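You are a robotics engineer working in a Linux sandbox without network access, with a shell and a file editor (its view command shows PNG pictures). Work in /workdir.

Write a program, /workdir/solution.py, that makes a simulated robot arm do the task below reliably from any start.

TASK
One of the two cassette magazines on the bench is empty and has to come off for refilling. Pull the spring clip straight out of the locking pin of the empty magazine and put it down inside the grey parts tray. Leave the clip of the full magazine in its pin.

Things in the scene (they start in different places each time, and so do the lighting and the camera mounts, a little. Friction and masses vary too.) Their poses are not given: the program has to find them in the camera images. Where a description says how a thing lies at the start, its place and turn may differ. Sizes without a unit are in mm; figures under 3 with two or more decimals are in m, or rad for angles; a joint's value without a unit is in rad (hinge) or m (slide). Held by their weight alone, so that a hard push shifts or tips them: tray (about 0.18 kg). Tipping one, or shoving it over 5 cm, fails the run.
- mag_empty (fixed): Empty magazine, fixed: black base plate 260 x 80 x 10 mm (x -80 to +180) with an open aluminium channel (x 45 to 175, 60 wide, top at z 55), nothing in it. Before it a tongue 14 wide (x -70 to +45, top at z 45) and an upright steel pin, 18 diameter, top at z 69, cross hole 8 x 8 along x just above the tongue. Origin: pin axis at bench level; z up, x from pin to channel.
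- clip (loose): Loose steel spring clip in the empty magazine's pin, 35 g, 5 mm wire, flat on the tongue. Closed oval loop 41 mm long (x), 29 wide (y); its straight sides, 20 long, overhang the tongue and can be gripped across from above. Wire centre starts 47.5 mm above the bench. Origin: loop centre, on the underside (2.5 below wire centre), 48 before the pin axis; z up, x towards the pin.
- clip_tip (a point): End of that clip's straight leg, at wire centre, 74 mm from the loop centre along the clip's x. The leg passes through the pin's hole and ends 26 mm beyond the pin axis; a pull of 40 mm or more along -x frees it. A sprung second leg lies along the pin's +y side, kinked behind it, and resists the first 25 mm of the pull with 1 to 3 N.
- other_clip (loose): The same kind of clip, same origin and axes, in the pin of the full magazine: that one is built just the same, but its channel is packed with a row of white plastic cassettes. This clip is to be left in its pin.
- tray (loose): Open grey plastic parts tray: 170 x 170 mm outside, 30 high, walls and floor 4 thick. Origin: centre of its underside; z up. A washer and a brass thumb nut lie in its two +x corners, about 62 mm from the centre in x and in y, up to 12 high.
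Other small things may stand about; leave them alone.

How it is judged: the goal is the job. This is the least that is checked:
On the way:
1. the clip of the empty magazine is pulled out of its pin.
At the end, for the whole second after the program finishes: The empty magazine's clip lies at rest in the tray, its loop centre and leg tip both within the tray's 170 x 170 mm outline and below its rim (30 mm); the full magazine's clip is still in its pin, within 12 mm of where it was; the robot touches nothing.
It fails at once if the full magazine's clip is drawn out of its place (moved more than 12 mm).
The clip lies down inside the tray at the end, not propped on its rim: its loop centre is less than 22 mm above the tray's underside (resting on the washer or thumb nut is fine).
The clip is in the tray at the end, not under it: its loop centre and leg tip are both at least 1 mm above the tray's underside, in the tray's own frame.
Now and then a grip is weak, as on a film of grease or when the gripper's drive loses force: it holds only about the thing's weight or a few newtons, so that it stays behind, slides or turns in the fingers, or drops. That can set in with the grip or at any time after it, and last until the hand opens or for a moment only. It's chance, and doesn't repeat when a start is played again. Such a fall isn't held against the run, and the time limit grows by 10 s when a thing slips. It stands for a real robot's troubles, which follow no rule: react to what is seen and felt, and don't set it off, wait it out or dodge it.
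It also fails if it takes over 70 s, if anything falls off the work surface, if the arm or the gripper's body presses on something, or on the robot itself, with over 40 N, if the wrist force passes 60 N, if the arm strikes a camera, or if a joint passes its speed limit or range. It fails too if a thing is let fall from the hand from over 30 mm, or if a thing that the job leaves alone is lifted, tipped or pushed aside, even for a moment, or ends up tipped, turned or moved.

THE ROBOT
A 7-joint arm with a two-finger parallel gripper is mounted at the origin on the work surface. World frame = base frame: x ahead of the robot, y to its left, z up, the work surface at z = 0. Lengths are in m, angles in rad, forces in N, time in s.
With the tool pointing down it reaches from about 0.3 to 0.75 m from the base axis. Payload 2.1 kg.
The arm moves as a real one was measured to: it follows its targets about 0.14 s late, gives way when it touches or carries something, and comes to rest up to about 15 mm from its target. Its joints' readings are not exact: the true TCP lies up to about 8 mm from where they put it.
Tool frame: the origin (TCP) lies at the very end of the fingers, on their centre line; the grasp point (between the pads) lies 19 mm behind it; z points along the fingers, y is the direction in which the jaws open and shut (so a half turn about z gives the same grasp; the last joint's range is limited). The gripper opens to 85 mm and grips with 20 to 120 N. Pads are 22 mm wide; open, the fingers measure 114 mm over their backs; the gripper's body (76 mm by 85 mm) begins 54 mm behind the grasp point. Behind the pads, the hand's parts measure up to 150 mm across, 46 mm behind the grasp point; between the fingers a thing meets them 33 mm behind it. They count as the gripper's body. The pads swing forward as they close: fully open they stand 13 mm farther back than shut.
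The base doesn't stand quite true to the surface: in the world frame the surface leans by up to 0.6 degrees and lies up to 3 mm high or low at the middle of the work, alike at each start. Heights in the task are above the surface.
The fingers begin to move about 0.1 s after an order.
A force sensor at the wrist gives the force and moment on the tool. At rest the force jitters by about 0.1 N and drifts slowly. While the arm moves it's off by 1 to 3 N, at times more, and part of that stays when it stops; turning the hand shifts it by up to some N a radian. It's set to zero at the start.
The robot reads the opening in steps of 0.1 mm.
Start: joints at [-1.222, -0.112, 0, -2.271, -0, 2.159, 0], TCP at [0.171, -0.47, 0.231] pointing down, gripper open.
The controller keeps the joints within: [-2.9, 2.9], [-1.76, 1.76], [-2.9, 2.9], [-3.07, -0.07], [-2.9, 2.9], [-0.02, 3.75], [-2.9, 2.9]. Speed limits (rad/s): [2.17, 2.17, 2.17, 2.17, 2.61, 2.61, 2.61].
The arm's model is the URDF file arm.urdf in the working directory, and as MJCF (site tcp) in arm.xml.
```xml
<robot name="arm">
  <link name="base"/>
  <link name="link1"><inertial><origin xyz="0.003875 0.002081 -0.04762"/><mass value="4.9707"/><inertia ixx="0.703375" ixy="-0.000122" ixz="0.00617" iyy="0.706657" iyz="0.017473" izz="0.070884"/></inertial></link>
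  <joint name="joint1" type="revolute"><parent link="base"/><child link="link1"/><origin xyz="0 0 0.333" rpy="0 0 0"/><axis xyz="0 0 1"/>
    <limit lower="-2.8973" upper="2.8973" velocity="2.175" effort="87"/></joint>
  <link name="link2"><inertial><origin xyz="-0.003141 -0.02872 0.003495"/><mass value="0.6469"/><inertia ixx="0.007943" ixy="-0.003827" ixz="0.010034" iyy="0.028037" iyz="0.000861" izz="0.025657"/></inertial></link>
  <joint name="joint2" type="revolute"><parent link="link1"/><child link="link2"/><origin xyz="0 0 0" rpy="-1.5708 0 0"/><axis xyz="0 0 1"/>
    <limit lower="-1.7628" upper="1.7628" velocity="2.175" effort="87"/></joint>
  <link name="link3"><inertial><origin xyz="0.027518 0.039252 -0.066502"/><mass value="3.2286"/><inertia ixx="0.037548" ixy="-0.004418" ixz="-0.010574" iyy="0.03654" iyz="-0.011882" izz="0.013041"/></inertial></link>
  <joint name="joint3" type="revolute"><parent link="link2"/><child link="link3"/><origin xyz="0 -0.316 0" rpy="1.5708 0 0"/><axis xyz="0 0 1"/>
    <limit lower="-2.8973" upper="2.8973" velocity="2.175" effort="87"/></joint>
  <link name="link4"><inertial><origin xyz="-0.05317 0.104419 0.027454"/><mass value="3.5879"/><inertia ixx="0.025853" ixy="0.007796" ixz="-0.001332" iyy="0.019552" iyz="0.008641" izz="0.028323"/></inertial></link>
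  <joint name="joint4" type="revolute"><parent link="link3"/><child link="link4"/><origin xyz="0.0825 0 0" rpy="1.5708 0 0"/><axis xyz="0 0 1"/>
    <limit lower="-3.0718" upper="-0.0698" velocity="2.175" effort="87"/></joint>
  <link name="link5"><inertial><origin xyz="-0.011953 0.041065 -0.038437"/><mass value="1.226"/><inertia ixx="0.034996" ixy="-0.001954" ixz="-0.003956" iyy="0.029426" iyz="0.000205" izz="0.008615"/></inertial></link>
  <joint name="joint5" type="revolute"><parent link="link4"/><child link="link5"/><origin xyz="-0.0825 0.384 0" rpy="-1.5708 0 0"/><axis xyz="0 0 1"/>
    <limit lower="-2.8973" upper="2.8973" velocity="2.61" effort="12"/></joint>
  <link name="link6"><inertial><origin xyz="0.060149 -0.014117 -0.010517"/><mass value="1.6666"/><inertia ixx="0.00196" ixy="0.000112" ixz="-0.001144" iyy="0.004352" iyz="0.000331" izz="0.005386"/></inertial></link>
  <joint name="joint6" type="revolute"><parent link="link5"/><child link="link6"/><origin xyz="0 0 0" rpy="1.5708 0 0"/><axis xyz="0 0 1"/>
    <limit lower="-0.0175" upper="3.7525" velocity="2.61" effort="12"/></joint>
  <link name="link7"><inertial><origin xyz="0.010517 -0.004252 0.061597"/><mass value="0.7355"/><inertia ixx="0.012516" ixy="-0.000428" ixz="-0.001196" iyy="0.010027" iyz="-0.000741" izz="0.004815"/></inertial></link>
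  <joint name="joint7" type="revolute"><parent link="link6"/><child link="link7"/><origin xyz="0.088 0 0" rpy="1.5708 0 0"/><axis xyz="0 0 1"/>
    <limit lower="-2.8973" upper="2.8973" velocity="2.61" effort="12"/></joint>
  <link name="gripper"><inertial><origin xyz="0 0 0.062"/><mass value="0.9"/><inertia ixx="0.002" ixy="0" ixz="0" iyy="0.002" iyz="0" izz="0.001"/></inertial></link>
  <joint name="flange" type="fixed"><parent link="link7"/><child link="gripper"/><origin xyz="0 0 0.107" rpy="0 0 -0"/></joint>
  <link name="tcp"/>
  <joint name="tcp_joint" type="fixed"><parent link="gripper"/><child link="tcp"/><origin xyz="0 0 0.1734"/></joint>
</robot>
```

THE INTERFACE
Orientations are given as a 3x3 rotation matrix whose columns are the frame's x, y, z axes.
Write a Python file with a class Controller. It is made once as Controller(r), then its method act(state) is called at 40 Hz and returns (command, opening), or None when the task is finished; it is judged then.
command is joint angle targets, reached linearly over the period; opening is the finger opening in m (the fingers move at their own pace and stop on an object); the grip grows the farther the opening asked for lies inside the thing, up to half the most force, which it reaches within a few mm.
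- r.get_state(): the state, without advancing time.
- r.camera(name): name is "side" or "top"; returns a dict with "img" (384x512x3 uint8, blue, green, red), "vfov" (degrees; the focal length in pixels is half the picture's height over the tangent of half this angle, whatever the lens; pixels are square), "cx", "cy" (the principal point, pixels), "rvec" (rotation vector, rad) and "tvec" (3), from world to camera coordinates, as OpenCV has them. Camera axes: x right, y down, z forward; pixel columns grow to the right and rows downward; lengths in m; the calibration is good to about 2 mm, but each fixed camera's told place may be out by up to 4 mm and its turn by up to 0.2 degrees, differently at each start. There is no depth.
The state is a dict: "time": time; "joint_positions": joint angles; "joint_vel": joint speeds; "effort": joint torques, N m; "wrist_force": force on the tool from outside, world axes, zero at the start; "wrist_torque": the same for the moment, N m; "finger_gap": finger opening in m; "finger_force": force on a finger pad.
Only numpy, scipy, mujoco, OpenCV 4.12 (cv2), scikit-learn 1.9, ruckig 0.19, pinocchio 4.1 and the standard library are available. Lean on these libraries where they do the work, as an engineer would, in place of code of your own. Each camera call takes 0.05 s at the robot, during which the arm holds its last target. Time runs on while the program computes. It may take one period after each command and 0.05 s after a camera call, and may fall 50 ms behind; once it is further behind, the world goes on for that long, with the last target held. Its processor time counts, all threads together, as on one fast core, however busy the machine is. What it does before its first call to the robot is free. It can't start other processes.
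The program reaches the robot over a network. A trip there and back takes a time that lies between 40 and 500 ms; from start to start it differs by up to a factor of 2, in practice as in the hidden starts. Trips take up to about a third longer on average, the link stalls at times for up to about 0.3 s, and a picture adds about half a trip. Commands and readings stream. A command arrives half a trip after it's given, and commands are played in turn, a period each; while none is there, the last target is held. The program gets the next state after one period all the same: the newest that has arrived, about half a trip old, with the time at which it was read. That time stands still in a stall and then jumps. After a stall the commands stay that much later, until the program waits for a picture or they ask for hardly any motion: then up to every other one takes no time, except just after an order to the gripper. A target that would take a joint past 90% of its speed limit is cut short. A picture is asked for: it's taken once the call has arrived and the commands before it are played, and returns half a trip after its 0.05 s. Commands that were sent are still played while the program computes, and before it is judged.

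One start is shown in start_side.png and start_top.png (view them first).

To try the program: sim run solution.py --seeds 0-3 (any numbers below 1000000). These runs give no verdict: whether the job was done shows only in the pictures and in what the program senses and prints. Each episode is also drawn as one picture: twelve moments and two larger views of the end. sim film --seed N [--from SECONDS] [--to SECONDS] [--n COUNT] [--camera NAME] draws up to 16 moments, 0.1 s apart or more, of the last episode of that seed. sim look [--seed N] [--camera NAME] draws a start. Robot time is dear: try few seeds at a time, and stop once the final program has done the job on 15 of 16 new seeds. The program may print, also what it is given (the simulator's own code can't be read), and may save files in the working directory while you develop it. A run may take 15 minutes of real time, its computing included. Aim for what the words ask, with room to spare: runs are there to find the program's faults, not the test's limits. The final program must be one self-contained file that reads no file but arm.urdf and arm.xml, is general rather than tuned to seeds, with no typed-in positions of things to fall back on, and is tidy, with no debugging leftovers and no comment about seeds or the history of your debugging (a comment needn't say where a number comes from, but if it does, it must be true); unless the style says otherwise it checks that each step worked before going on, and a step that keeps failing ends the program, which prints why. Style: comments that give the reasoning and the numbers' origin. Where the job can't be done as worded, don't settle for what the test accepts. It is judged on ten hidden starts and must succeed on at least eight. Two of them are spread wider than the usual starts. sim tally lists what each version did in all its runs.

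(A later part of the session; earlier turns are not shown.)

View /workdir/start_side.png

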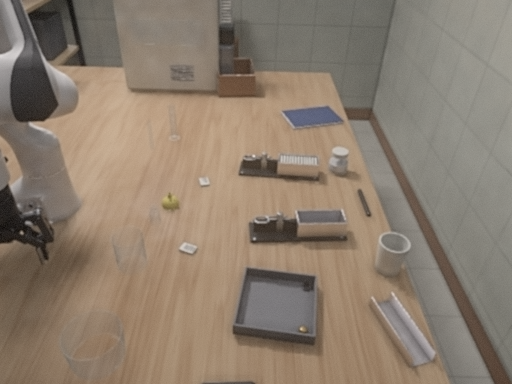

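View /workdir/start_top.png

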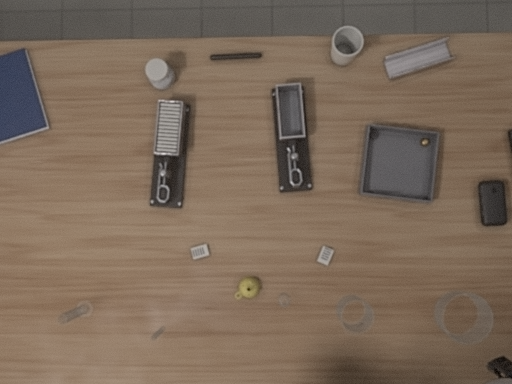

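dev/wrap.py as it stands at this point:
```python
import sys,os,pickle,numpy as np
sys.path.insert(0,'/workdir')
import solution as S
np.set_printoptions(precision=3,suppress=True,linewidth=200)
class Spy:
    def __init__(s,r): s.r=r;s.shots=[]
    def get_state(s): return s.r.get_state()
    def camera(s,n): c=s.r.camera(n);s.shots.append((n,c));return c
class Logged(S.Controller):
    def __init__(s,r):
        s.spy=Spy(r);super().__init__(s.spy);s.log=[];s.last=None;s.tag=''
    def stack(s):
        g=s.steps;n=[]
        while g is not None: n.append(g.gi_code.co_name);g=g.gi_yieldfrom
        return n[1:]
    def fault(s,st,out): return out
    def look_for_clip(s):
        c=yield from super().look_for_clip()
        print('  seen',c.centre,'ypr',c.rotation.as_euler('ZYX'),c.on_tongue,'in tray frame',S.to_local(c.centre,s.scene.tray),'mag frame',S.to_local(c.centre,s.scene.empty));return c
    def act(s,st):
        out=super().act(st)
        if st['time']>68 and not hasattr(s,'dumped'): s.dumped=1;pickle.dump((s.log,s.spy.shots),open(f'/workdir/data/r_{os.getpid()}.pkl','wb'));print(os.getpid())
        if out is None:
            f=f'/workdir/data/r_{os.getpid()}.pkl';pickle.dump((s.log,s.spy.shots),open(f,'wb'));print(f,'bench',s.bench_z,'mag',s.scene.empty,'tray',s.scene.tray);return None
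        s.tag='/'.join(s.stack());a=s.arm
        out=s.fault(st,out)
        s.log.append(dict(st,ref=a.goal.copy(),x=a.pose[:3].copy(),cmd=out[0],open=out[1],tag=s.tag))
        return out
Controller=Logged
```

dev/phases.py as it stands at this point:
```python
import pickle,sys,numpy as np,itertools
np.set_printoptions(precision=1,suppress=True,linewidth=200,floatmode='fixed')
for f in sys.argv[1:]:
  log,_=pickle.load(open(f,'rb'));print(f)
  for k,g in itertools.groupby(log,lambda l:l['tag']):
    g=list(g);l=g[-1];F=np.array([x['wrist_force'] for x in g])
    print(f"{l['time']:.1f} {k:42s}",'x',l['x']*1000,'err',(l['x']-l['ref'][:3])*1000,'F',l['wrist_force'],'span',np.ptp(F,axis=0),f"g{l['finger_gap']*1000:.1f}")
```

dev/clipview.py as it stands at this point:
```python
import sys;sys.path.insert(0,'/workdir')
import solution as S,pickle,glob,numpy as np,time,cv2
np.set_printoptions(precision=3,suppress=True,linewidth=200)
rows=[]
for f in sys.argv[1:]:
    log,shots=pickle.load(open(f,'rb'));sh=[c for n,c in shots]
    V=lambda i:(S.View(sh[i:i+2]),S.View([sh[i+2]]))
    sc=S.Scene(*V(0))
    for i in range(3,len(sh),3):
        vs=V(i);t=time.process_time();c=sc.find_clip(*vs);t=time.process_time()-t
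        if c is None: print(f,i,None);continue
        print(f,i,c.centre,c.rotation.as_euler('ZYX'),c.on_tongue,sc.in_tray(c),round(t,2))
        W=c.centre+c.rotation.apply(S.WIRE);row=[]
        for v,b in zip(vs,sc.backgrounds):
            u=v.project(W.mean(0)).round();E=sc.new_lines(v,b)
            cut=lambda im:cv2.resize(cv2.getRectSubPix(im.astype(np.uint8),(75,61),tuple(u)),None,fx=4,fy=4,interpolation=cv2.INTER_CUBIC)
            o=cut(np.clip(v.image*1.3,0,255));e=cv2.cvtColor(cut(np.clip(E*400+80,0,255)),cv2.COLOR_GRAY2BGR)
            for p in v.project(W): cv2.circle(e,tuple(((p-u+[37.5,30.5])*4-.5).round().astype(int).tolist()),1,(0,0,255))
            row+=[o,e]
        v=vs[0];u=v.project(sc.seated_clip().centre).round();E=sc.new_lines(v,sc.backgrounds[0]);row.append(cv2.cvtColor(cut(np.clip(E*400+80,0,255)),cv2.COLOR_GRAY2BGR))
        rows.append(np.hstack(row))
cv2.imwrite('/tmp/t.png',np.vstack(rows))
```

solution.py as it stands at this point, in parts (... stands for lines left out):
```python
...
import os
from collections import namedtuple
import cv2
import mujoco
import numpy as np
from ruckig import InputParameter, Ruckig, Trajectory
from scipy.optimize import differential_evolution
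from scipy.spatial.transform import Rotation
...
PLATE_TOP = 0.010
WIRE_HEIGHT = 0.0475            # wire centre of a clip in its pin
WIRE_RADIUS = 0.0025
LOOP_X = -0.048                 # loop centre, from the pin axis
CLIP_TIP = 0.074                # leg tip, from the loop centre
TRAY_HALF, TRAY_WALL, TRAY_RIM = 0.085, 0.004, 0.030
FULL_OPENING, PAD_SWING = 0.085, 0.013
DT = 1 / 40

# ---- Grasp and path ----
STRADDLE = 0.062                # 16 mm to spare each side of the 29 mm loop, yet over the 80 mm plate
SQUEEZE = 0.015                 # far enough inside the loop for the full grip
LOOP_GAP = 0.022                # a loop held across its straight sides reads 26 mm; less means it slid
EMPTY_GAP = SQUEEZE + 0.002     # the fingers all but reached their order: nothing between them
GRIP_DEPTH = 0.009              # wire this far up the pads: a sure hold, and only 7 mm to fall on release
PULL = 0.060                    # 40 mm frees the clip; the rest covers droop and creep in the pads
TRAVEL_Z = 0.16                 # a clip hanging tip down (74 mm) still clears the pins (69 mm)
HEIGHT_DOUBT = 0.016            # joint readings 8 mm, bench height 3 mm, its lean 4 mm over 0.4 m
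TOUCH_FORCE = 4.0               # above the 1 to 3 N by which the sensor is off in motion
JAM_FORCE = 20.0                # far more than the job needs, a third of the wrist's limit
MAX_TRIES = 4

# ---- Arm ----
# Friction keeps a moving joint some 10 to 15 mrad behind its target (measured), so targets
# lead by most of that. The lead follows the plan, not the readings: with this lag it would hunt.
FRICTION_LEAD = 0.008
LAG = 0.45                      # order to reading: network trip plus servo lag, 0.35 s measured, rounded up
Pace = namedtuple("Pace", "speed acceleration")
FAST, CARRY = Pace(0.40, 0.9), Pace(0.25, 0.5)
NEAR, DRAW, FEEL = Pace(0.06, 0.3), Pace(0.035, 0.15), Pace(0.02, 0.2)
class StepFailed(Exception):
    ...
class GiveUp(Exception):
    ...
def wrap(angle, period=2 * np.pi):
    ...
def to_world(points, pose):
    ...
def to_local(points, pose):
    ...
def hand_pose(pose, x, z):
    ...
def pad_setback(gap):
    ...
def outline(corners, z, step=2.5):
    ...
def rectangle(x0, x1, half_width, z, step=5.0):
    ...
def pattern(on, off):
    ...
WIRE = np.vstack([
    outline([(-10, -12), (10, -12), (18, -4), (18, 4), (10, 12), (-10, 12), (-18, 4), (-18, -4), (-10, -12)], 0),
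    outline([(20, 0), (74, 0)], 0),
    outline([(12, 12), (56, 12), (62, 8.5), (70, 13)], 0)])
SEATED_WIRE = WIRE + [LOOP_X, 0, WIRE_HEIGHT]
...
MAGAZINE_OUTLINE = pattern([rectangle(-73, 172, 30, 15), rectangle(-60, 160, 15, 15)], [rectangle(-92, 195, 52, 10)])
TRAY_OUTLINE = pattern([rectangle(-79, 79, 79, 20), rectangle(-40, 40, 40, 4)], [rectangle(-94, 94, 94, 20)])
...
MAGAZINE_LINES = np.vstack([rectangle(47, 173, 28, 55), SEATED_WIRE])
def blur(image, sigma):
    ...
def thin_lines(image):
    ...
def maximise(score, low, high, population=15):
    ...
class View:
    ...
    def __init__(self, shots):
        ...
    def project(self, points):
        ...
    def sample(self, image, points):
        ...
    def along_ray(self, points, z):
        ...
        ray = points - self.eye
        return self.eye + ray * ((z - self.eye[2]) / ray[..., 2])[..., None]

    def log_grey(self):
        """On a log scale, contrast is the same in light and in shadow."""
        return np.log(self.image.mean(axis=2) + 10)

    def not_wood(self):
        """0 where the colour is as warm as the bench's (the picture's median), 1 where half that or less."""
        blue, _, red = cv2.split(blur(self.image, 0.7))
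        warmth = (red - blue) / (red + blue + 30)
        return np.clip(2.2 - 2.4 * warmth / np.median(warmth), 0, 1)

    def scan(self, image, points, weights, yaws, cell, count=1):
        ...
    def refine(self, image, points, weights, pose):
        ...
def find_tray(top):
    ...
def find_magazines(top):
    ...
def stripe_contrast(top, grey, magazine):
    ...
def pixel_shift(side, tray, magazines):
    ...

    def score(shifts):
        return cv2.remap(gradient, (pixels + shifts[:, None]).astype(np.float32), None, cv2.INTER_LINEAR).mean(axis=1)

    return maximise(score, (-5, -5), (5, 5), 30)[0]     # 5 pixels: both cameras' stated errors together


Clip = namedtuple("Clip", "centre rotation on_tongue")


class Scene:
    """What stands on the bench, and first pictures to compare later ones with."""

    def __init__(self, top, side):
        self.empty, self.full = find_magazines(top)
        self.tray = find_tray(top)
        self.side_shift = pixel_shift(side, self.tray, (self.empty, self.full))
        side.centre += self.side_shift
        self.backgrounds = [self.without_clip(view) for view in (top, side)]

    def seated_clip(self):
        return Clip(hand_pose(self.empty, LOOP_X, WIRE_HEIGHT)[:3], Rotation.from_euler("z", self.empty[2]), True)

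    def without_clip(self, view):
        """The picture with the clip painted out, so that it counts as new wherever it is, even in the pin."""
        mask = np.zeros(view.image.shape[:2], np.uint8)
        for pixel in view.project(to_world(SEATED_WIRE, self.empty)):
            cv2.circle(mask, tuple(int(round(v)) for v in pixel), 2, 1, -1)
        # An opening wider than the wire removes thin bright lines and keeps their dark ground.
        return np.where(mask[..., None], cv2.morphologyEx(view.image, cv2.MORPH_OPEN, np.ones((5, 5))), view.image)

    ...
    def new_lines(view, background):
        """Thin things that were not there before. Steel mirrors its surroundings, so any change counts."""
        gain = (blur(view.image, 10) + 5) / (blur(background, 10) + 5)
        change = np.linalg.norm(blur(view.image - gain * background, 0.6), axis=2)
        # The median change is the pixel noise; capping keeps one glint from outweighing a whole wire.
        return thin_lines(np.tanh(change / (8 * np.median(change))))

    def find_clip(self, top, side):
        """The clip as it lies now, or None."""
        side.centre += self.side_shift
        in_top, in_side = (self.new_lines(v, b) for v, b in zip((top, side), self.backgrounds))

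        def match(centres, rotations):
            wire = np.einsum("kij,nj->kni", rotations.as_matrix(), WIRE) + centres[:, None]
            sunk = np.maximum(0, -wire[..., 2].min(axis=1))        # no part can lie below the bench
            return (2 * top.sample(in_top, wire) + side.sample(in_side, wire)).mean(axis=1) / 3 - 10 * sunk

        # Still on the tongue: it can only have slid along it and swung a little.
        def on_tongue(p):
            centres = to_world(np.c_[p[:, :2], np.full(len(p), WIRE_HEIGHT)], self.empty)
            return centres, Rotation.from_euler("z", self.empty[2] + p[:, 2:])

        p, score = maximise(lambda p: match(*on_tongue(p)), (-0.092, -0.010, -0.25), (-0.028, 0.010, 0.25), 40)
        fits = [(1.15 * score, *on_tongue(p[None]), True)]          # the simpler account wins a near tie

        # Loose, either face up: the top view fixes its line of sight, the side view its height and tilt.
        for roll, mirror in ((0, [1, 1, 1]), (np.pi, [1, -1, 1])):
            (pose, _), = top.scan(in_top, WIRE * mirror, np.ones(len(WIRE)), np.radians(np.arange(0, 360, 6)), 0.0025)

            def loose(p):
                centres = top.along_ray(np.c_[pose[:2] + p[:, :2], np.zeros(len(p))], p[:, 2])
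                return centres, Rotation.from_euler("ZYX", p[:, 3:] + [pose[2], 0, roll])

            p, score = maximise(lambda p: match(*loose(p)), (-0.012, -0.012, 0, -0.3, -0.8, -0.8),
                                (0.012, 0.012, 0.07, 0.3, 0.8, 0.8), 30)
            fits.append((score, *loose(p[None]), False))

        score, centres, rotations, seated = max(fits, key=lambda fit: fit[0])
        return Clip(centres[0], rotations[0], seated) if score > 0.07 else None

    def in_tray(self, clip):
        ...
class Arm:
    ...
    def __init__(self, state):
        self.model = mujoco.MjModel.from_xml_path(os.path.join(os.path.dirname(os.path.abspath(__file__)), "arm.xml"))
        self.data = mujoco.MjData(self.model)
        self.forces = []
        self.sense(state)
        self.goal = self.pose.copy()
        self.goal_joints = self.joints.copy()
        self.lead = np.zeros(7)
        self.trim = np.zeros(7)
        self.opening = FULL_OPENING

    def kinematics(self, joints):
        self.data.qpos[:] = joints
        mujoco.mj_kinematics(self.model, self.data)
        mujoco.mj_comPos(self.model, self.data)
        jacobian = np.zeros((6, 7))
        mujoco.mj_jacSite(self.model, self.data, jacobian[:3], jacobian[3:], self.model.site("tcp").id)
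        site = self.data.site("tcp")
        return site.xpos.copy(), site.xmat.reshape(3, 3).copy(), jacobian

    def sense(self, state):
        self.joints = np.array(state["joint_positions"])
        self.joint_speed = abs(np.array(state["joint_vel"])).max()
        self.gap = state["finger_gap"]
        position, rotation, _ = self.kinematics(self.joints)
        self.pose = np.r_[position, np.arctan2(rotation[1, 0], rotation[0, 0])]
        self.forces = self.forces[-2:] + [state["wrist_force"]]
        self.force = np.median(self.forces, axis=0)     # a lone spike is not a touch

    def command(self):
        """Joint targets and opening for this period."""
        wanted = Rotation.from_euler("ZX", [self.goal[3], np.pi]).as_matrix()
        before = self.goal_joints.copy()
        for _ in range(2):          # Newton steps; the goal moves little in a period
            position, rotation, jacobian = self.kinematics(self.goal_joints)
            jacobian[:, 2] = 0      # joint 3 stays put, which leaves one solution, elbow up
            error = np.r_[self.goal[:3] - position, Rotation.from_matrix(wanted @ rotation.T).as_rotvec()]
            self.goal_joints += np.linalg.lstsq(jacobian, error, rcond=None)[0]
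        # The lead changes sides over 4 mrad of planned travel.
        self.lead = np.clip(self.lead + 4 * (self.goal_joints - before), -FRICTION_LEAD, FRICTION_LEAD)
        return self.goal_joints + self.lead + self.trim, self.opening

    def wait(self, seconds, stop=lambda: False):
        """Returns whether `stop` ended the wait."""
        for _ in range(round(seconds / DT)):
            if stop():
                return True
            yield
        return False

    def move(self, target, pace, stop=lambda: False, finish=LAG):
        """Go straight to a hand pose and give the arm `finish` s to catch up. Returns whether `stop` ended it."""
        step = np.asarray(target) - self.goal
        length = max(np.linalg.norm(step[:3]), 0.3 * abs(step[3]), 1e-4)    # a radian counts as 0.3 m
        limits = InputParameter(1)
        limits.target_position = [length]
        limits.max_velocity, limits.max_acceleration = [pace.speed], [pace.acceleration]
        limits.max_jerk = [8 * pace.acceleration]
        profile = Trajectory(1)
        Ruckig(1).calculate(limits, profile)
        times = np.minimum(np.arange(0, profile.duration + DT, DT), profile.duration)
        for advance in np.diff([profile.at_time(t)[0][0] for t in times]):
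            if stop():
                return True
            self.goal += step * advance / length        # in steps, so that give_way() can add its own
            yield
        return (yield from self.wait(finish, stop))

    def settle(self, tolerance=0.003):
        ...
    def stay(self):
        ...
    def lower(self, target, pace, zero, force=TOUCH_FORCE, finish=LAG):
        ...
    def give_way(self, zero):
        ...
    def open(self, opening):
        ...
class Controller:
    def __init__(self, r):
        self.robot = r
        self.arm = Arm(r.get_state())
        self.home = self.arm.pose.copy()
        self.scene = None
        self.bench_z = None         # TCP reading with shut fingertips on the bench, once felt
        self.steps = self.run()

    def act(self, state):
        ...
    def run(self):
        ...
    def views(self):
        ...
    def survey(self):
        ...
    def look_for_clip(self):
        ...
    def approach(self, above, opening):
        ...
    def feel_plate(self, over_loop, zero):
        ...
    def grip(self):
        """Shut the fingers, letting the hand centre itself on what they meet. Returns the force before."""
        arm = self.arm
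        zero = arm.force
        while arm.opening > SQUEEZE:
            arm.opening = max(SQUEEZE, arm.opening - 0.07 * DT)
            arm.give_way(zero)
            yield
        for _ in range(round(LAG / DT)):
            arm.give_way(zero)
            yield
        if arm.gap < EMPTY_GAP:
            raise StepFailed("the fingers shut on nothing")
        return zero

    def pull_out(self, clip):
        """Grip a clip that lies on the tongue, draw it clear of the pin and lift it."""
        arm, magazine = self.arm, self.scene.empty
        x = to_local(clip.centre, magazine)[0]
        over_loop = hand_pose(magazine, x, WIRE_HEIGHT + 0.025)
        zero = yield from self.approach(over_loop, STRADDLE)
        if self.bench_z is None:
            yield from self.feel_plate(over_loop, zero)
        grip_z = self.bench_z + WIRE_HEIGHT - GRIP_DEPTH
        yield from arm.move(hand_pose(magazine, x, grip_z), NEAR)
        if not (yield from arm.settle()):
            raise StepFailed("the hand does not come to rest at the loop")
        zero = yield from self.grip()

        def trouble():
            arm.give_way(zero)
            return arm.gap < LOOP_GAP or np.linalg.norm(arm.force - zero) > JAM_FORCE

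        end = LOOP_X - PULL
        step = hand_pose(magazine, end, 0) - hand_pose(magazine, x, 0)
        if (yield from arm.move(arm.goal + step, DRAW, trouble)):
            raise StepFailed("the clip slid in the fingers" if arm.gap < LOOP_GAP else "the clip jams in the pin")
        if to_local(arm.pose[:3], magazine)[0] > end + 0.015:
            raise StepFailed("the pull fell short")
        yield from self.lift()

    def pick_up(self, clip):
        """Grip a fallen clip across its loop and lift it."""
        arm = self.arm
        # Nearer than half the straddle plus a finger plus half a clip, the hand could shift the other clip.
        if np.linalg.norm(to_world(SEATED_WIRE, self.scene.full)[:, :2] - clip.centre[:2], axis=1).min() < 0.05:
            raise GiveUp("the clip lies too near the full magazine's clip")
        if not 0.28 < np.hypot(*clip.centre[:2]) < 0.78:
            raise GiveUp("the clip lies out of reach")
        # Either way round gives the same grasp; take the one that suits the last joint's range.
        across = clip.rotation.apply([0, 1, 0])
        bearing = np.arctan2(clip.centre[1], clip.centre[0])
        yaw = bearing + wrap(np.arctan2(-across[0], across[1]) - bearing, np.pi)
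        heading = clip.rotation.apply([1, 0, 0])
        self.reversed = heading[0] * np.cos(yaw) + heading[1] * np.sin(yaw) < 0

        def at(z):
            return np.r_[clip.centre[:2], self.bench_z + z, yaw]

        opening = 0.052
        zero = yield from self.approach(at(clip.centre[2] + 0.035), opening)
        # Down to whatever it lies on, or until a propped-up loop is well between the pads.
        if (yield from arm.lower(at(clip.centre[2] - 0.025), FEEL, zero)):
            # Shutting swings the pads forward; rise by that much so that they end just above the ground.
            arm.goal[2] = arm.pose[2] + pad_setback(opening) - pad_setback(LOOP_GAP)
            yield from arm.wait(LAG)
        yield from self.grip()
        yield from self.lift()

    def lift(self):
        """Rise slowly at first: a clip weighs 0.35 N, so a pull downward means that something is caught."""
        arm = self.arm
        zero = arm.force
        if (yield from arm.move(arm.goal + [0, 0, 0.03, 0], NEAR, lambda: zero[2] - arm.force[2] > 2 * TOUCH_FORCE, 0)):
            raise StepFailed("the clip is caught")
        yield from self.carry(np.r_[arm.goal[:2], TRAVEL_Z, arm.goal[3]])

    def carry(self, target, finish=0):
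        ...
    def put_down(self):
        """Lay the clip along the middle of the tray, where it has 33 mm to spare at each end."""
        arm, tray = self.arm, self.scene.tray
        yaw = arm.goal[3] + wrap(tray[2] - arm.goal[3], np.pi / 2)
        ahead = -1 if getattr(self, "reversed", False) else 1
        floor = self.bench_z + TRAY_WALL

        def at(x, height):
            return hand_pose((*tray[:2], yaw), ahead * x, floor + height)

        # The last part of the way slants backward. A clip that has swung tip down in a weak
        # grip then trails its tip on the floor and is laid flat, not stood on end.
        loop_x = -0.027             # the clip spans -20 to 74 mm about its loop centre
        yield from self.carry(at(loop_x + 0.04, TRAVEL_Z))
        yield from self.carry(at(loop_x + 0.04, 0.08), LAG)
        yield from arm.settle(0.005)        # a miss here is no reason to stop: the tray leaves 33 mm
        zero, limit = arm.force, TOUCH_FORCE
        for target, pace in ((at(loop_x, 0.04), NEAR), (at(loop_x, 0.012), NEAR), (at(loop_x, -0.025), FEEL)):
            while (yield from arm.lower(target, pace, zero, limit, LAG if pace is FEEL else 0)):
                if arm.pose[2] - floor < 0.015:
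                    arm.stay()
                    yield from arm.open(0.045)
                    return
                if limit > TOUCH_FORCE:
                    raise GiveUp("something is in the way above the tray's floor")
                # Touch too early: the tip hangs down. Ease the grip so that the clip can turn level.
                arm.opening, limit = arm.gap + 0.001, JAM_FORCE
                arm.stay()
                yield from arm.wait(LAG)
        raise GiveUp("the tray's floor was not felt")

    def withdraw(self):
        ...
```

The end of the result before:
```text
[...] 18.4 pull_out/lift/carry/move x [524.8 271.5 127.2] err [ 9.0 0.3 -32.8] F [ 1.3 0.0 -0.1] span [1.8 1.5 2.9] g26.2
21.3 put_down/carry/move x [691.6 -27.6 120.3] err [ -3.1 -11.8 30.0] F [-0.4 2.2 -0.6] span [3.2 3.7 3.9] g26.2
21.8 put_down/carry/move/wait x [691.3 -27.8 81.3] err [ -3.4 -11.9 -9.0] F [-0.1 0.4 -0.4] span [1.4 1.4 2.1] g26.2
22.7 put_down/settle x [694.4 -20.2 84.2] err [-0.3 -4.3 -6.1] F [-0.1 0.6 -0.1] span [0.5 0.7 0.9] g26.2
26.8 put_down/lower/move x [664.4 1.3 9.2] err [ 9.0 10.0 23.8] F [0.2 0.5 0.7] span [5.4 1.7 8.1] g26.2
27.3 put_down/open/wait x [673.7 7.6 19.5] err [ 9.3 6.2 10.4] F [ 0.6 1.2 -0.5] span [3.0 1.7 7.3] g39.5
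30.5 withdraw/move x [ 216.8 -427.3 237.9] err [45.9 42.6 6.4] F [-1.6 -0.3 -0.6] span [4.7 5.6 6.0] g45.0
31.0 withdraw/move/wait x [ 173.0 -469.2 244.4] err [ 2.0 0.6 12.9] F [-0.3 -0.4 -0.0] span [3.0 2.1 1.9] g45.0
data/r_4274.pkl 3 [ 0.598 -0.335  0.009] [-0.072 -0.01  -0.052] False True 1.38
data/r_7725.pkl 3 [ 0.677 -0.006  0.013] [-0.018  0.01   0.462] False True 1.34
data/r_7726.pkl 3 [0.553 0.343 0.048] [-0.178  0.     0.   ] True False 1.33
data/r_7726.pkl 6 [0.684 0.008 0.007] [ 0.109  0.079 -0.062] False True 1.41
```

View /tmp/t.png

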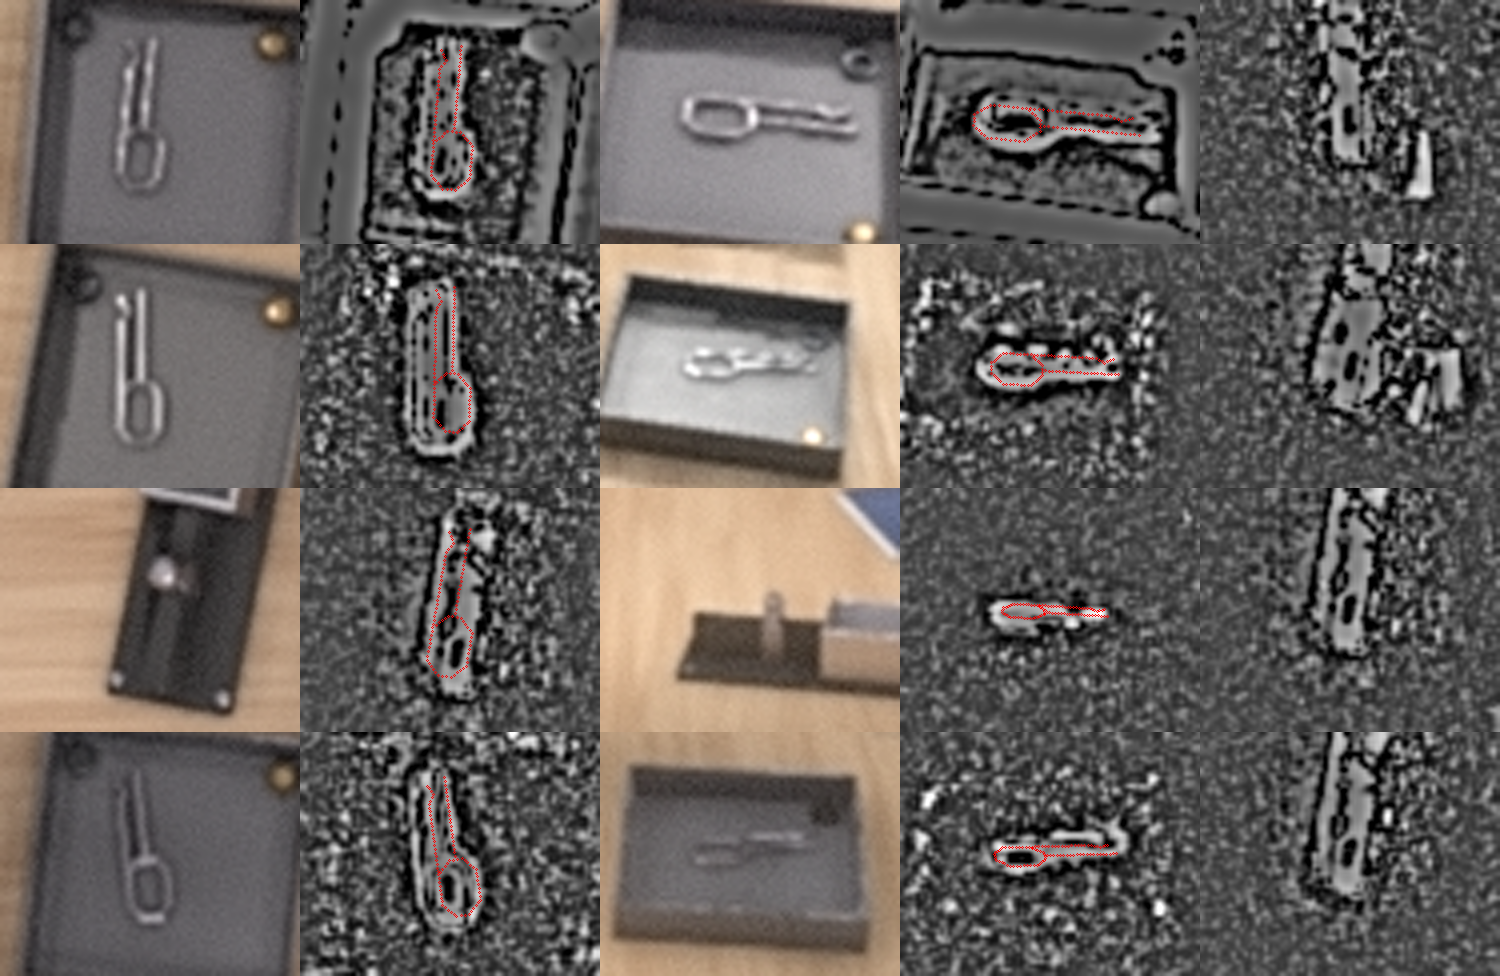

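```bash
cd /workdir; cat > dev/ident.py <<'E'
import pickle,glob,numpy as np,mujoco
np.set_printoptions(precision=2,suppress=True,linewidth=200)
M=mujoco.MjModel.from_xml_path('arm.xml');D=mujoco.MjData(M)
for f in ['data/e_2764.pkl']+sorted(glob.glob('data/r_*.pkl')):
    log,_=pickle.load(open(f,'rb'))
    q=np.array([l['joint_positions'] for l in log]);c=np.array([l['cmd'] for l in log]);v=np.array([l['joint_vel'] for l in log]);tau=np.array([l['effort'] for l in log]);t=np.array([l['time'] for l in log])
    F=np.array([l['wrist_force'] for l in log])
    Js=[];G=[];MM=[]
    for a,b in zip(q,v):
        D.qpos[:]=a;D.qvel[:]=b;mujoco.mj_forward(M,D);J=np.zeros((6,7));mujoco.mj_jacSite(M,D,J[:3],J[3:],0)
        mujoco.mj_jac(M,D,J[:3],J[3:],D.body('gripper').xpos,D.body('gripper').id);Js.append(J);G.append(D.qfrc_bias.copy());m=np.zeros((7,7));mujoco.mj_fullM(M,m,D.qM);MM.append(m)
    Js=np.array(Js);u=tau-np.array(G);best=None
    for k in range(3,14):
        i=np.arange(k,len(q));i=i[abs(t[i]-t[i-k]-k/40)<.02];e=c[i-k]-q[i];J=Js[i];cols=[]
        for z in (e,-v[i]):
            for sl in (slice(0,3),slice(3,6)): cols.append(np.einsum('nki,nkj,nj->ni',J[:,sl],J[:,sl],z))
            for j in range(7): cols.append(z*np.eye(7)[j])
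        for j in range(7): cols.append(e*0+np.eye(7)[j])
        A=np.stack(cols,-1).reshape(-1,len(cols));x=np.linalg.lstsq(A,u[i].ravel(),rcond=None)[0];r=np.std(A@x-u[i].ravel())
        if best is None or r<best[0]: best=(r,k,x)
    print(f,best[:2],'\n K',best[2][:9],'\n D',best[2][9:18],'\n c',best[2][18:],np.std(u))
    from scipy.signal import savgol_filter
    acc=savgol_filter(v,7,2,deriv=1,delta=.025,axis=0);fr=u-np.einsum('nij,nj->ni',np.array(MM),acc)
    for j in range(7):
        m=abs(v[:,j])>.02
        if m.sum()>20: print('  fric',j+1,np.linalg.lstsq(np.c_[np.sign(v[m,j]),v[m,j],v[m,j]*0+1],fr[m,j],rcond=None)[0],end='')
    print()
E
python dev/ident.py
```

```text
Traceback (most recent call last):
  File "/workdir/dev/ident.py", line 11, in <module>
    mujoco.mj_jac(M,D,J[:3],J[3:],D.body('gripper').xpos,D.body('gripper').id);Js.append(J);G.append(D.qfrc_bias.copy());m=np.zeros((7,7));mujoco.mj_fullM(M,m,D.qM);MM.append(m)
                                                                                                                                           ~~~~~~~~~~~~~~~^^^^^^^^^^
TypeError: mj_fullM(): incompatible function arguments. The following argument types are supported:
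    1. (m: mujoco._structs.MjModel, d: mujoco._structs.MjData, dst: typing.Annotated[numpy.typing.NDArray[numpy.float64], "[m, n]", "flags.writeable", "flags.c_contiguous"]) -> None

Invoked with: <mujoco._structs.MjModel object at 0x7f12b915bab0>, array([[0., 0., 0., 0., 0., 0., 0.],
       [0., 0., 0., 0., 0., 0., 0.],
       [0., 0., 0., 0., 0., 0., 0.],
       [0., 0., 0., 0., 0., 0., 0.],
       [0., 0., 0., 0., 0., 0., 0.],
       [0., 0., 0., 0., 0., 0., 0.],
       [0., 0., 0., 0., 0., 0., 0.]]), array([ 1.47,  2.06, -0.02,  1.42, -0.02,  1.2 ,  1.25, -0.01, -0.91, -0.01,  0.05,  0.02,  0.01, -0.01,  0.01,  0.11, -0.  ,  0.19,  0.  , -0.13,  0.  ,  0.04, -0.  ,  0.  , -0.  , -0.01,  0.  ,
       -0.01])
```

```bash
cd /workdir; sed -i 's/mj_fullM(M,m,D.qM)/mj_fullM(M,D,m)/' dev/ident.py; python dev/ident.py
```

```text
data/e_2764.pkl (np.float64(0.11221964144042257), 7) 
 K [ 353.72   10.02   44.88   25.54   45.91   25.25 -190.82   25.7    10.77] 
 D [39.62  1.73  6.96  4.97  3.01  6.35 -0.88  2.76  1.29] 
 c [-0.02 -0.1  -0.03 -0.08 -0.08 -0.01 -0.08] 0.9078436256156608
  fric 1 [ 1.19 -0.37 -0.54]  fric 2 [ 1.08  0.38 -1.07]  fric 3 [-0.16 17.14 -0.17]  fric 4 [ 1.2  -0.42  0.18]  fric 6 [ 0.32  0.08 -0.02]  fric 7 [0.4  0.04 0.03]
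data/r_4274.pkl (np.float64(0.15060584531119228), 12) 
 K [398.93  17.92  35.09  30.82  52.87  26.63  96.08  24.47   7.91] 
 D [33.49  2.21  4.65  6.62  7.23  5.64 -1.7   1.9   0.83] 
 c [-0.19  0.05 -0.15 -0.11  0.01 -0.04 -0.04] 1.2791205108123804
  fric 1 [ 1.23 -0.34 -0.87]  fric 2 [ 1.23  0.15 -1.13]  fric 3 [ 0.82 -1.96 -0.29]  fric 4 [ 1.05 -0.13  0.24]  fric 6 [ 0.32  0.15 -0.01]  fric 7 [ 0.39 -0.14  0.  ]
data/r_7725.pkl (np.float64(0.1535596682448978), 13) 
 K [393.35  17.81  44.83  31.67  51.27  26.44  49.93  23.49   7.67] 
 D [34.41  2.08  5.9   6.72  1.01  5.61 -1.95  1.82  0.61] 
 c [-0.04  0.01 -0.05 -0.08 -0.01 -0.03 -0.02] 1.0548506882210054
  fric 1 [ 1.53 -0.8  -0.2 ]  fric 2 [ 1.2   0.33 -1.24]  fric 3 [ 0.54 -7.51 -0.05]  fric 4 [ 1.14 -0.45  0.25]  fric 6 [ 0.32  0.14 -0.01]  fric 7 [ 0.35  0.13 -0.01]
data/r_7726.pkl (np.float64(0.2968758351512657), 9) 
 K [356.57  15.    26.14  27.77  63.7   23.8   33.31  23.64  10.01] 
 D [35.3   2.24  4.57  6.17  8.7   5.73 -2.35  2.2   1.16] 
 c [-0.09 -0.12 -0.11 -0.04 -0.   -0.02 -0.02] 1.1299959889328557
  fric 1 [ 1.91 -1.24 -0.01]  fric 2 [ 1.21  0.34 -1.2 ]  fric 3 [ 0.27 -4.03 -0.07]  fric 4 [ 1.16 -0.44  0.25]  fric 6 [ 0.3   0.19 -0.03]  fric 7 [ 0.3   0.2  -0.03]
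```

```bash
cd /workdir; python - <<'E'
s=open('solution.py').read()
def rep(a,b):
    global s
    assert s.count(a)==1,a
    s=s.replace(a,b)
def between(a,b,new):
    global s
    i=s.index(a);j=s.index(b,i);s=s[:i]+new+s[j:]
between("SQUEEZE = ","GRIP_DEPTH",'''LOOP_GAP = 0.022                # a loop held across its straight sides reads 26 mm; less means it slid
HOLD_GAP = 0.016                # a tilted loop reads more than this; the tongue and the tray's wall less
EMPTY_GAP = 0.002               # less than one squeezed wire: nothing is between the fingers
''')
between("# Friction keeps a moving","Pace = ",'''# The arm is a soft spring to its targets: one on the flange (position, then turn) plus one in each
# joint. These are rounded fits to its logged torques. Left alone they cost 5 to 15 mm, more than the
# grasp allows, so each target is led by the stretch that the planned motion needs.
FLANGE_STIFFNESS, FLANGE_DAMPING = np.repeat([400, 15], 3), np.repeat([37, 2], 3)
JOINT_STIFFNESS, JOINT_DAMPING = np.array([40, 30, 50, 25, 35, 25, 10]), np.array([4, 6, 5, 5, 3, 2, 1])
FRICTION = np.array([1.2, 1.1, 0, 1.1, 0, 0.3, 0.3])        # N m; joints 3 and 5 are not moved
TORQUE_BIAS = np.array([0, -1.1, 0, 0.2, 0, 0, 0])          # N m
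LAG = 0.45                      # from an order to its reading; 0.2 to 0.35 s measured, plus a margin
''')
between("        self.lead = np.zeros(7)","        self.opening = FULL",'''        self.velocity, self.acceleration = np.zeros(4), np.zeros(4)     # of the goal
        self.trim = np.zeros(3)     # learnt offset that makes the readings meet the goal
''')
between("    def kinematics","    def sense",'''    def kinematics(self, joints):
        """TCP position and rotation; also prepares the model for jacobian()."""
        self.data.qpos[:] = joints
        mujoco.mj_forward(self.model, self.data)
        site = self.data.site("tcp")
        return site.xpos.copy(), site.xmat.reshape(3, 3).copy()

    def jacobian(self, point):
        matrix = np.zeros((6, 7))
        mujoco.mj_jac(self.model, self.data, matrix[:3], matrix[3:], point, self.model.body("gripper").id)
        return matrix

''')
rep("position, rotation, _ = self.kinematics","position, rotation = self.kinematics")
between("        before = self.goal_joints.copy()","    def wait",'''        for _ in range(2):          # Newton steps; the goal moves little in a period
            position, rotation = self.kinematics(self.goal_joints)
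            # Joint 3 is left out, so the elbow stays up and there is just one solution.
            inverse = np.linalg.pinv(self.jacobian(position) * [1, 1, 0, 1, 1, 1, 1])
            turn = Rotation.from_matrix(wanted @ rotation.T).as_rotvec()
            self.goal_joints += inverse @ np.r_[self.goal[:3] + self.trim - position, turn]

        speed, acceleration = (inverse[:, [0, 1, 2, 5]] @ rate for rate in (self.velocity, self.acceleration))
        flange = self.jacobian(self.data.body("gripper").xpos)
        stiffness = flange.T * FLANGE_STIFFNESS @ flange + np.diag(JOINT_STIFFNESS)
        damping = flange.T * FLANGE_DAMPING @ flange + np.diag(JOINT_DAMPING)
        inertial = np.zeros(7)
        mujoco.mj_mulM(self.model, self.data, inertial, acceleration)
        # Friction is taken from the plan, not the readings, which come too late and would make it hunt.
        torque = inertial + damping @ speed + FRICTION * np.tanh(speed / 0.008) + TORQUE_BIAS
        self.velocity, self.acceleration = np.zeros(4), np.zeros(4)
        return self.goal_joints + np.linalg.solve(stiffness, torque), self.opening

''')
between("        times = np.minimum","    def stay",'''        done = 0
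        for t in np.minimum(np.arange(DT, profile.duration + DT, DT), profile.duration):
            if stop():
                return True
            (distance,), (speed,), (acceleration,) = profile.at_time(t)
            self.goal += step / length * (distance - done)      # in steps, so that give_way() can add its own
            self.velocity, self.acceleration = step / length * speed, step / length * acceleration
            done = distance
            yield
        return (yield from self.wait(finish, stop))

    def settle(self, tolerance=0.003):
        """In free air, nudge the hand onto its goal. Returns whether it got near enough."""
        for nudges in range(4):
            yield from self.wait(1, lambda: self.joint_speed < 0.03)
            error = (self.goal - self.pose)[:3]
            # Sticking joints make the last mm slow to win, so each nudge widens the tolerance.
            if np.linalg.norm(error) < tolerance * (1 + nudges / 2):
                return True
            # Step the goal back and the trim forward, then make up the distance as a planned move.
            goal, error = self.goal.copy(), np.clip(0.8 * error, -0.01, 0.01)
            self.goal[:3] -= error
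            self.trim += error
            yield from self.move(goal, FEEL)
        return False

''')
between("        while arm.opening > SQUEEZE","    def pull_out",'''        # Slowly as far as the loop, so that a pad that meets it first does not knock it away.
        while arm.opening > LOOP_GAP:
            arm.opening -= 0.07 * DT
            arm.give_way(zero)
            yield
        arm.opening = 0
        for _ in range(round((LAG + 0.15) / DT)):
            arm.give_way(zero)
            yield
        if arm.gap < HOLD_GAP:
            raise StepFailed("the fingers missed the loop")
        return zero

''')
between("        zero = arm.force\n        if (yield from arm.move(arm.goal + [0, 0, 0.03","        yield from self.carry(np.r_[arm.goal[:2]",'''        zero, start = arm.force, arm.goal.copy()
        if (yield from arm.move(start + [0, 0, 0.03, 0], NEAR, lambda: zero[2] - arm.force[2] > 2 * TOUCH_FORCE, 0)):
            yield from arm.move(start, NEAR)
            raise StepFailed("the clip is caught")
''')
# vision
between("        self.backgrounds =","    def seated_clip","        self.old_lines = [self.lines_without_clip(view) for view in (top, side)]\n\n")
between("    def without_clip","    def find_clip",'''    def lines_without_clip(self, view):
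        """The lines that belong to the scene. The clip's are erased, so it counts as new even in the pin."""
        lines = np.maximum(view.steel_lines(), 0)
        for pixel in view.project(to_world(SEATED_WIRE, self.empty)):
            cv2.circle(lines, tuple(int(round(v)) for v in pixel), 2, 0, -1)
        return lines

''')
rep("(self.new_lines(v, b) for v, b in zip((top, side), self.backgrounds))","(new_lines(v, old) for v, old in zip((top, side), self.old_lines))")
rep("    def not_wood(self):",'''    def steel_lines(self):
        """Positive on steel wire, which is brighter than the plate and the tray, and bluer than the wood."""
        blue, _, red = cv2.split(np.log(self.image + 20))
        return thin_lines(blue - 0.5 * red)

    def not_wood(self):''')
rep("Clip = namedtuple",'''def new_lines(view, old):
    """Steel lines that were not there before, capped so that one glint cannot outweigh a whole wire."""
    return np.tanh((view.steel_lines() - old) / 0.05)


Clip = namedtuple''')
rep("        self.bench_z = None ","        self.tip_ahead = 1          # -1 if the held clip points along the hand's -x\n        self.bench_z = None ")
rep("self.reversed = heading[0] * np.cos(yaw) + heading[1] * np.sin(yaw) < 0","self.tip_ahead = np.sign(heading[0] * np.cos(yaw) + heading[1] * np.sin(yaw))")
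rep('        ahead = -1 if getattr(self, "reversed", False) else 1\n','')
rep("ahead * x, floor","self.tip_ahead * x, floor")
rep("        x = to_local(clip.centre, magazine)[0]\n","        self.tip_ahead = 1\n        x = to_local(clip.centre, magazine)[0]\n")
rep("if score > 0.07 else None","if score > 0.15 else None")
rep("        return Clip(centres[0]","        self.scores = [f[0] for f in fits]\n        return Clip(centres[0]")
open('solution.py','w').write(s)
v=open('dev/clipview.py').read().replace('sc.backgrounds','sc.old_lines').replace('sc.new_lines','S.new_lines').replace('E*400+80','E*127+127').replace("round(t,2))","round(t,2),np.array(sc.scores))")
open('dev/clipview.py','w').write(v)
E
python dev/clipview.py data/r_*.pkl;sim run dev/wrap.py --seeds 4,7;  python dev/phases.py $(ls -t data/r_*.pkl|head -2) | tr -s ' ' | head -70
```

View /tmp/t.png

```text
data/r_4274.pkl 3 [ 0.597 -0.32   0.042] [-0.099  0.043 -0.642] False False 1.29 [0.363 0.631 0.363]
data/r_7725.pkl 3 [0.672 0.002 0.014] [-0.026  0.002  0.012] False True 1.23 [0.537 0.673 0.499]
data/r_7726.pkl 3 [0.681 0.015 0.022] [ 0.089  0.18  -0.274] False False 1.35 [0.377 0.576 0.468]
data/r_7726.pkl 6 [0.681 0.015 0.021] [ 0.09   0.165 -0.314] False False 1.31 [0.366 0.572 0.466]
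seed 4: ran (29.07 s, 1.53 s of it while the program computed)
  peaks (forces smoothed over 0.04 s; joint_speed as a share of its limit): {'wrist_N': 5.53, 'joint_speed': 0.52}
  printed:
      seen [0.665 0.001 0.018] ypr [-0.004  0.074 -0.438] False in tray frame [-0.032 -0.006  0.018] mag frame [ 0.137 -0.305  0.018]
    Done: the clip is seen lying in the tray.
    /workdir/data/r_9549.pkl bench 0.0064577040454492154 mag [ 0.596  0.328 -0.214] tray [ 0.698  0.002 -0.135]
seed 7: ran (28.43 s, 1.48 s of it while the program computed)
  peaks (forces smoothed over 0.04 s; joint_speed as a share of its limit): {'wrist_N': 6.71, 'joint_speed': 0.43}
  printed:
      seen [ 0.517 -0.03   0.01 ] ypr [ 0.195 -0.117  0.116] False in tray frame [-0.029 -0.004  0.01 ] mag frame [-0.092  0.21   0.01 ]
    Done: the clip is seen lying in the tray.
    /workdir/data/r_9550.pkl bench 0.00481895950294043 mag [ 0.58  -0.25  -0.134] tray [ 0.546 -0.022  0.131]
seed 4 drawn, picture: /workdir/pics/film_24_4.png
seed 7 drawn, picture: /workdir/pics/film_24_7.png
2 run
data/r_9550.pkl
3.7 pull_out/approach/move x [ 530.9 -240.8 80.0] err [-1.5 2.9 7.5] F [-0.8 0.4 -1.0] span [6.5 6.2 4.5] g62.0
4.1 pull_out/approach/move/wait x [ 531.2 -240.9 73.8] err [-1.2 2.8 1.3] F [-1.0 0.2 0.2] span [0.6 0.4 1.6] g62.0
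4.5 pull_out/approach/settle/move x [ 531.9 -241.3 73.7] err [-0.5 2.4 1.2] F [-1.1 0.7 -0.3] span [0.6 0.7 0.7] g62.0
5.0 pull_out/approach/settle/move/wait x [ 533.6 -242.8 72.7] err [1.1 0.9 0.2] F [-0.7 0.6 0.2] span [0.7 0.5 0.8] g62.0
7.1 pull_out/feel_plate/lower/move x [ 532.8 -242.4 7.9] err [0.4 1.2 4.6] F [-2.8 1.3 7.1] span [2.4 1.4 8.0] g62.0
8.1 pull_out/move x [ 535.1 -243.5 37.3] err [ 2.6 0.2 -6.0] F [-1.3 0.8 0.8] span [4.7 2.7 5.9] g62.0
8.5 pull_out/move/wait x [ 535.2 -243.5 41.1] err [ 2.8 0.1 -2.3] F [-1.0 0.6 -0.2] span [0.7 0.6 1.3] g62.0
8.9 pull_out/settle/move x [ 534.1 -243.3 41.5] err [ 1.7 0.4 -1.8] F [-0.9 0.3 -0.4] span [0.6 0.4 0.6] g62.0
9.4 pull_out/settle/move/wait x [ 532.5 -243.0 42.4] err [ 0.1 0.7 -0.9] F [-1.0 0.6 0.0] span [0.9 0.5 0.6] g62.0
10.6 pull_out/grip x [ 532.7 -243.0 42.9] err [ 0.3 0.6 -0.4] F [-0.8 0.7 -0.3] span [1.2 0.7 3.8] g26.1
12.6 pull_out/move x [ 476.2 -236.3 42.5] err [ 3.2 -0.6 -0.8] F [-0.6 1.2 -0.3] span [1.6 1.8 1.8] g26.1
13.1 pull_out/move/wait x [ 472.1 -235.4 42.5] err [-0.8 0.2 -0.8] F [-0.7 0.5 -0.5] span [1.0 0.8 0.4] g26.1
13.9 pull_out/lift/move x [ 472.6 -235.7 68.2] err [-0.4 -0.0 -5.1] F [-1.2 0.4 -0.8] span [0.9 1.1 1.1] g26.1
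14.9 pull_out/lift/carry/move x [ 473.0 -235.9 153.0] err [ 0.0 -0.2 -7.0] F [-0.8 0.9 1.0] span [1.6 1.8 3.9] g26.1
17.4 put_down/carry/move x [554.7 -21.6 97.3] err [-3.8 -1.3 8.5] F [-1.6 0.2 -0.8] span [4.5 3.6 4.0] g26.1
17.9 put_down/carry/move/wait x [555.0 -21.6 89.7] err [-3.5 -1.3 0.9] F [-1.2 0.5 -0.7] span [0.6 1.2 2.1] g26.1
21.0 put_down/lower/move x [516.3 -25.8 7.2] err [-2.6 -0.3 6.2] F [-4.3 0.8 11.1] span [ 4.4 1.3 12.3] g26.1
21.4 put_down/open/wait x [516.8 -25.8 7.3] err [ 0.4 -0.0 0.1] F [-1.2 0.5 0.3] span [2.2 0.5 5.2] g43.0
24.4 withdraw/move x [ 176.7 -459.2 233.3] err [ 5.8 10.7 1.9] F [-0.6 -1.6 0.3] span [4.5 5.4 5.7] g45.0
24.9 withdraw/move/wait x [ 169.7 -468.7 233.3] err [-1.2 1.1 1.8] F [ 0.1 -0.1 0.2] span [2.1 2.0 1.0] g45.0
data/r_9549.pkl
4.9 pull_out/approach/move x [546.9 337.4 80.6] err [-2.0 -0.7 8.1] F [ 1.7 -0.4 -0.8] span [5.6 5.3 5.0] g62.0
5.3 pull_out/approach/move/wait x [547.2 337.6 72.9] err [-1.7 -0.6 0.4] F [ 1.2 -0.7 -0.2] span [0.9 0.5 1.3] g62.0
7.4 pull_out/feel_plate/lower/move x [547.3 337.8 9.6] err [-1.6 -0.4 5.3] F [-0.3 -1.1 5.3] span [2.2 1.3 6.2] g62.0
8.4 pull_out/move x [549.3 338.9 39.5] err [ 0.5 0.7 -5.5] F [ 0.6 -0.4 0.6] span [5.3 3.7 7.2] g62.0
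8.9 pull_out/move/wait x [549.4 339.0 43.3] err [ 0.5 0.8 -1.7] F [ 1.2 -0.7 -0.3] span [1.2 0.7 1.0] g62.0
10.1 pull_out/grip x [549.6 339.1 43.7] err [ 0.7 0.9 -1.3] F [ 1.4 0.0 -0.0] span [1.2 1.1 4.4] g26.6
12.2 pull_out/move x [492.6 350.4 43.2] err [ 2.4 -0.4 -1.8] F [ 1.0 -0.7 0.0] span [1.7 1.4 1.7] g26.6
12.6 pull_out/move/wait x [490.5 350.7 43.1] err [ 0.2 -0.2 -1.9] F [ 1.4 -0.6 -0.1] span [0.8 0.7 0.6] g26.6
13.4 pull_out/lift/move x [490.8 351.0 67.7] err [ 0.6 0.1 -7.3] F [ 1.7 -0.0 0.1] span [1.7 0.9 1.6] g26.6
14.4 pull_out/lift/carry/move x [491.4 351.3 151.0] err [ 1.1 0.4 -9.0] F [ 2.0 -1.5 0.5] span [2.2 2.9 2.7] g26.6
17.6 put_down/carry/move x [708.0 1.5 96.3] err [-2.7 1.0 5.8] F [ 1.7 -1.3 -0.9] span [4.1 5.0 4.1] g26.6
18.1 put_down/carry/move/wait x [708.2 1.5 89.6] err [-2.4 1.0 -0.9] F [ 1.2 -0.7 -0.5] span [1.1 0.6 1.3] g26.6
21.2 put_down/lower/move x [669.1 5.6 9.2] err [-1.9 -0.3 4.5] F [-0.4 0.1 5.7] span [2.5 1.5 7.2] g26.6
21.6 put_down/open/wait x [669.6 5.6 9.2] err [ 0.4 -0.0 0.0] F [ 1.0 -0.9 0.3] span [2.8 0.7 5.0] g41.1
24.9 withdraw/move x [ 180.1 -457.2 233.1] err [ 9.2 12.6 1.5] F [-1.0 -1.6 -0.1] span [5.1 5.1 4.9] g45.0
25.4 withdraw/move/wait x [ 171.5 -466.2 232.8] err [0.6 3.7 1.3] F [0.3 0.1 0.2] span [1.7 2.4 1.3] g45.0
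```

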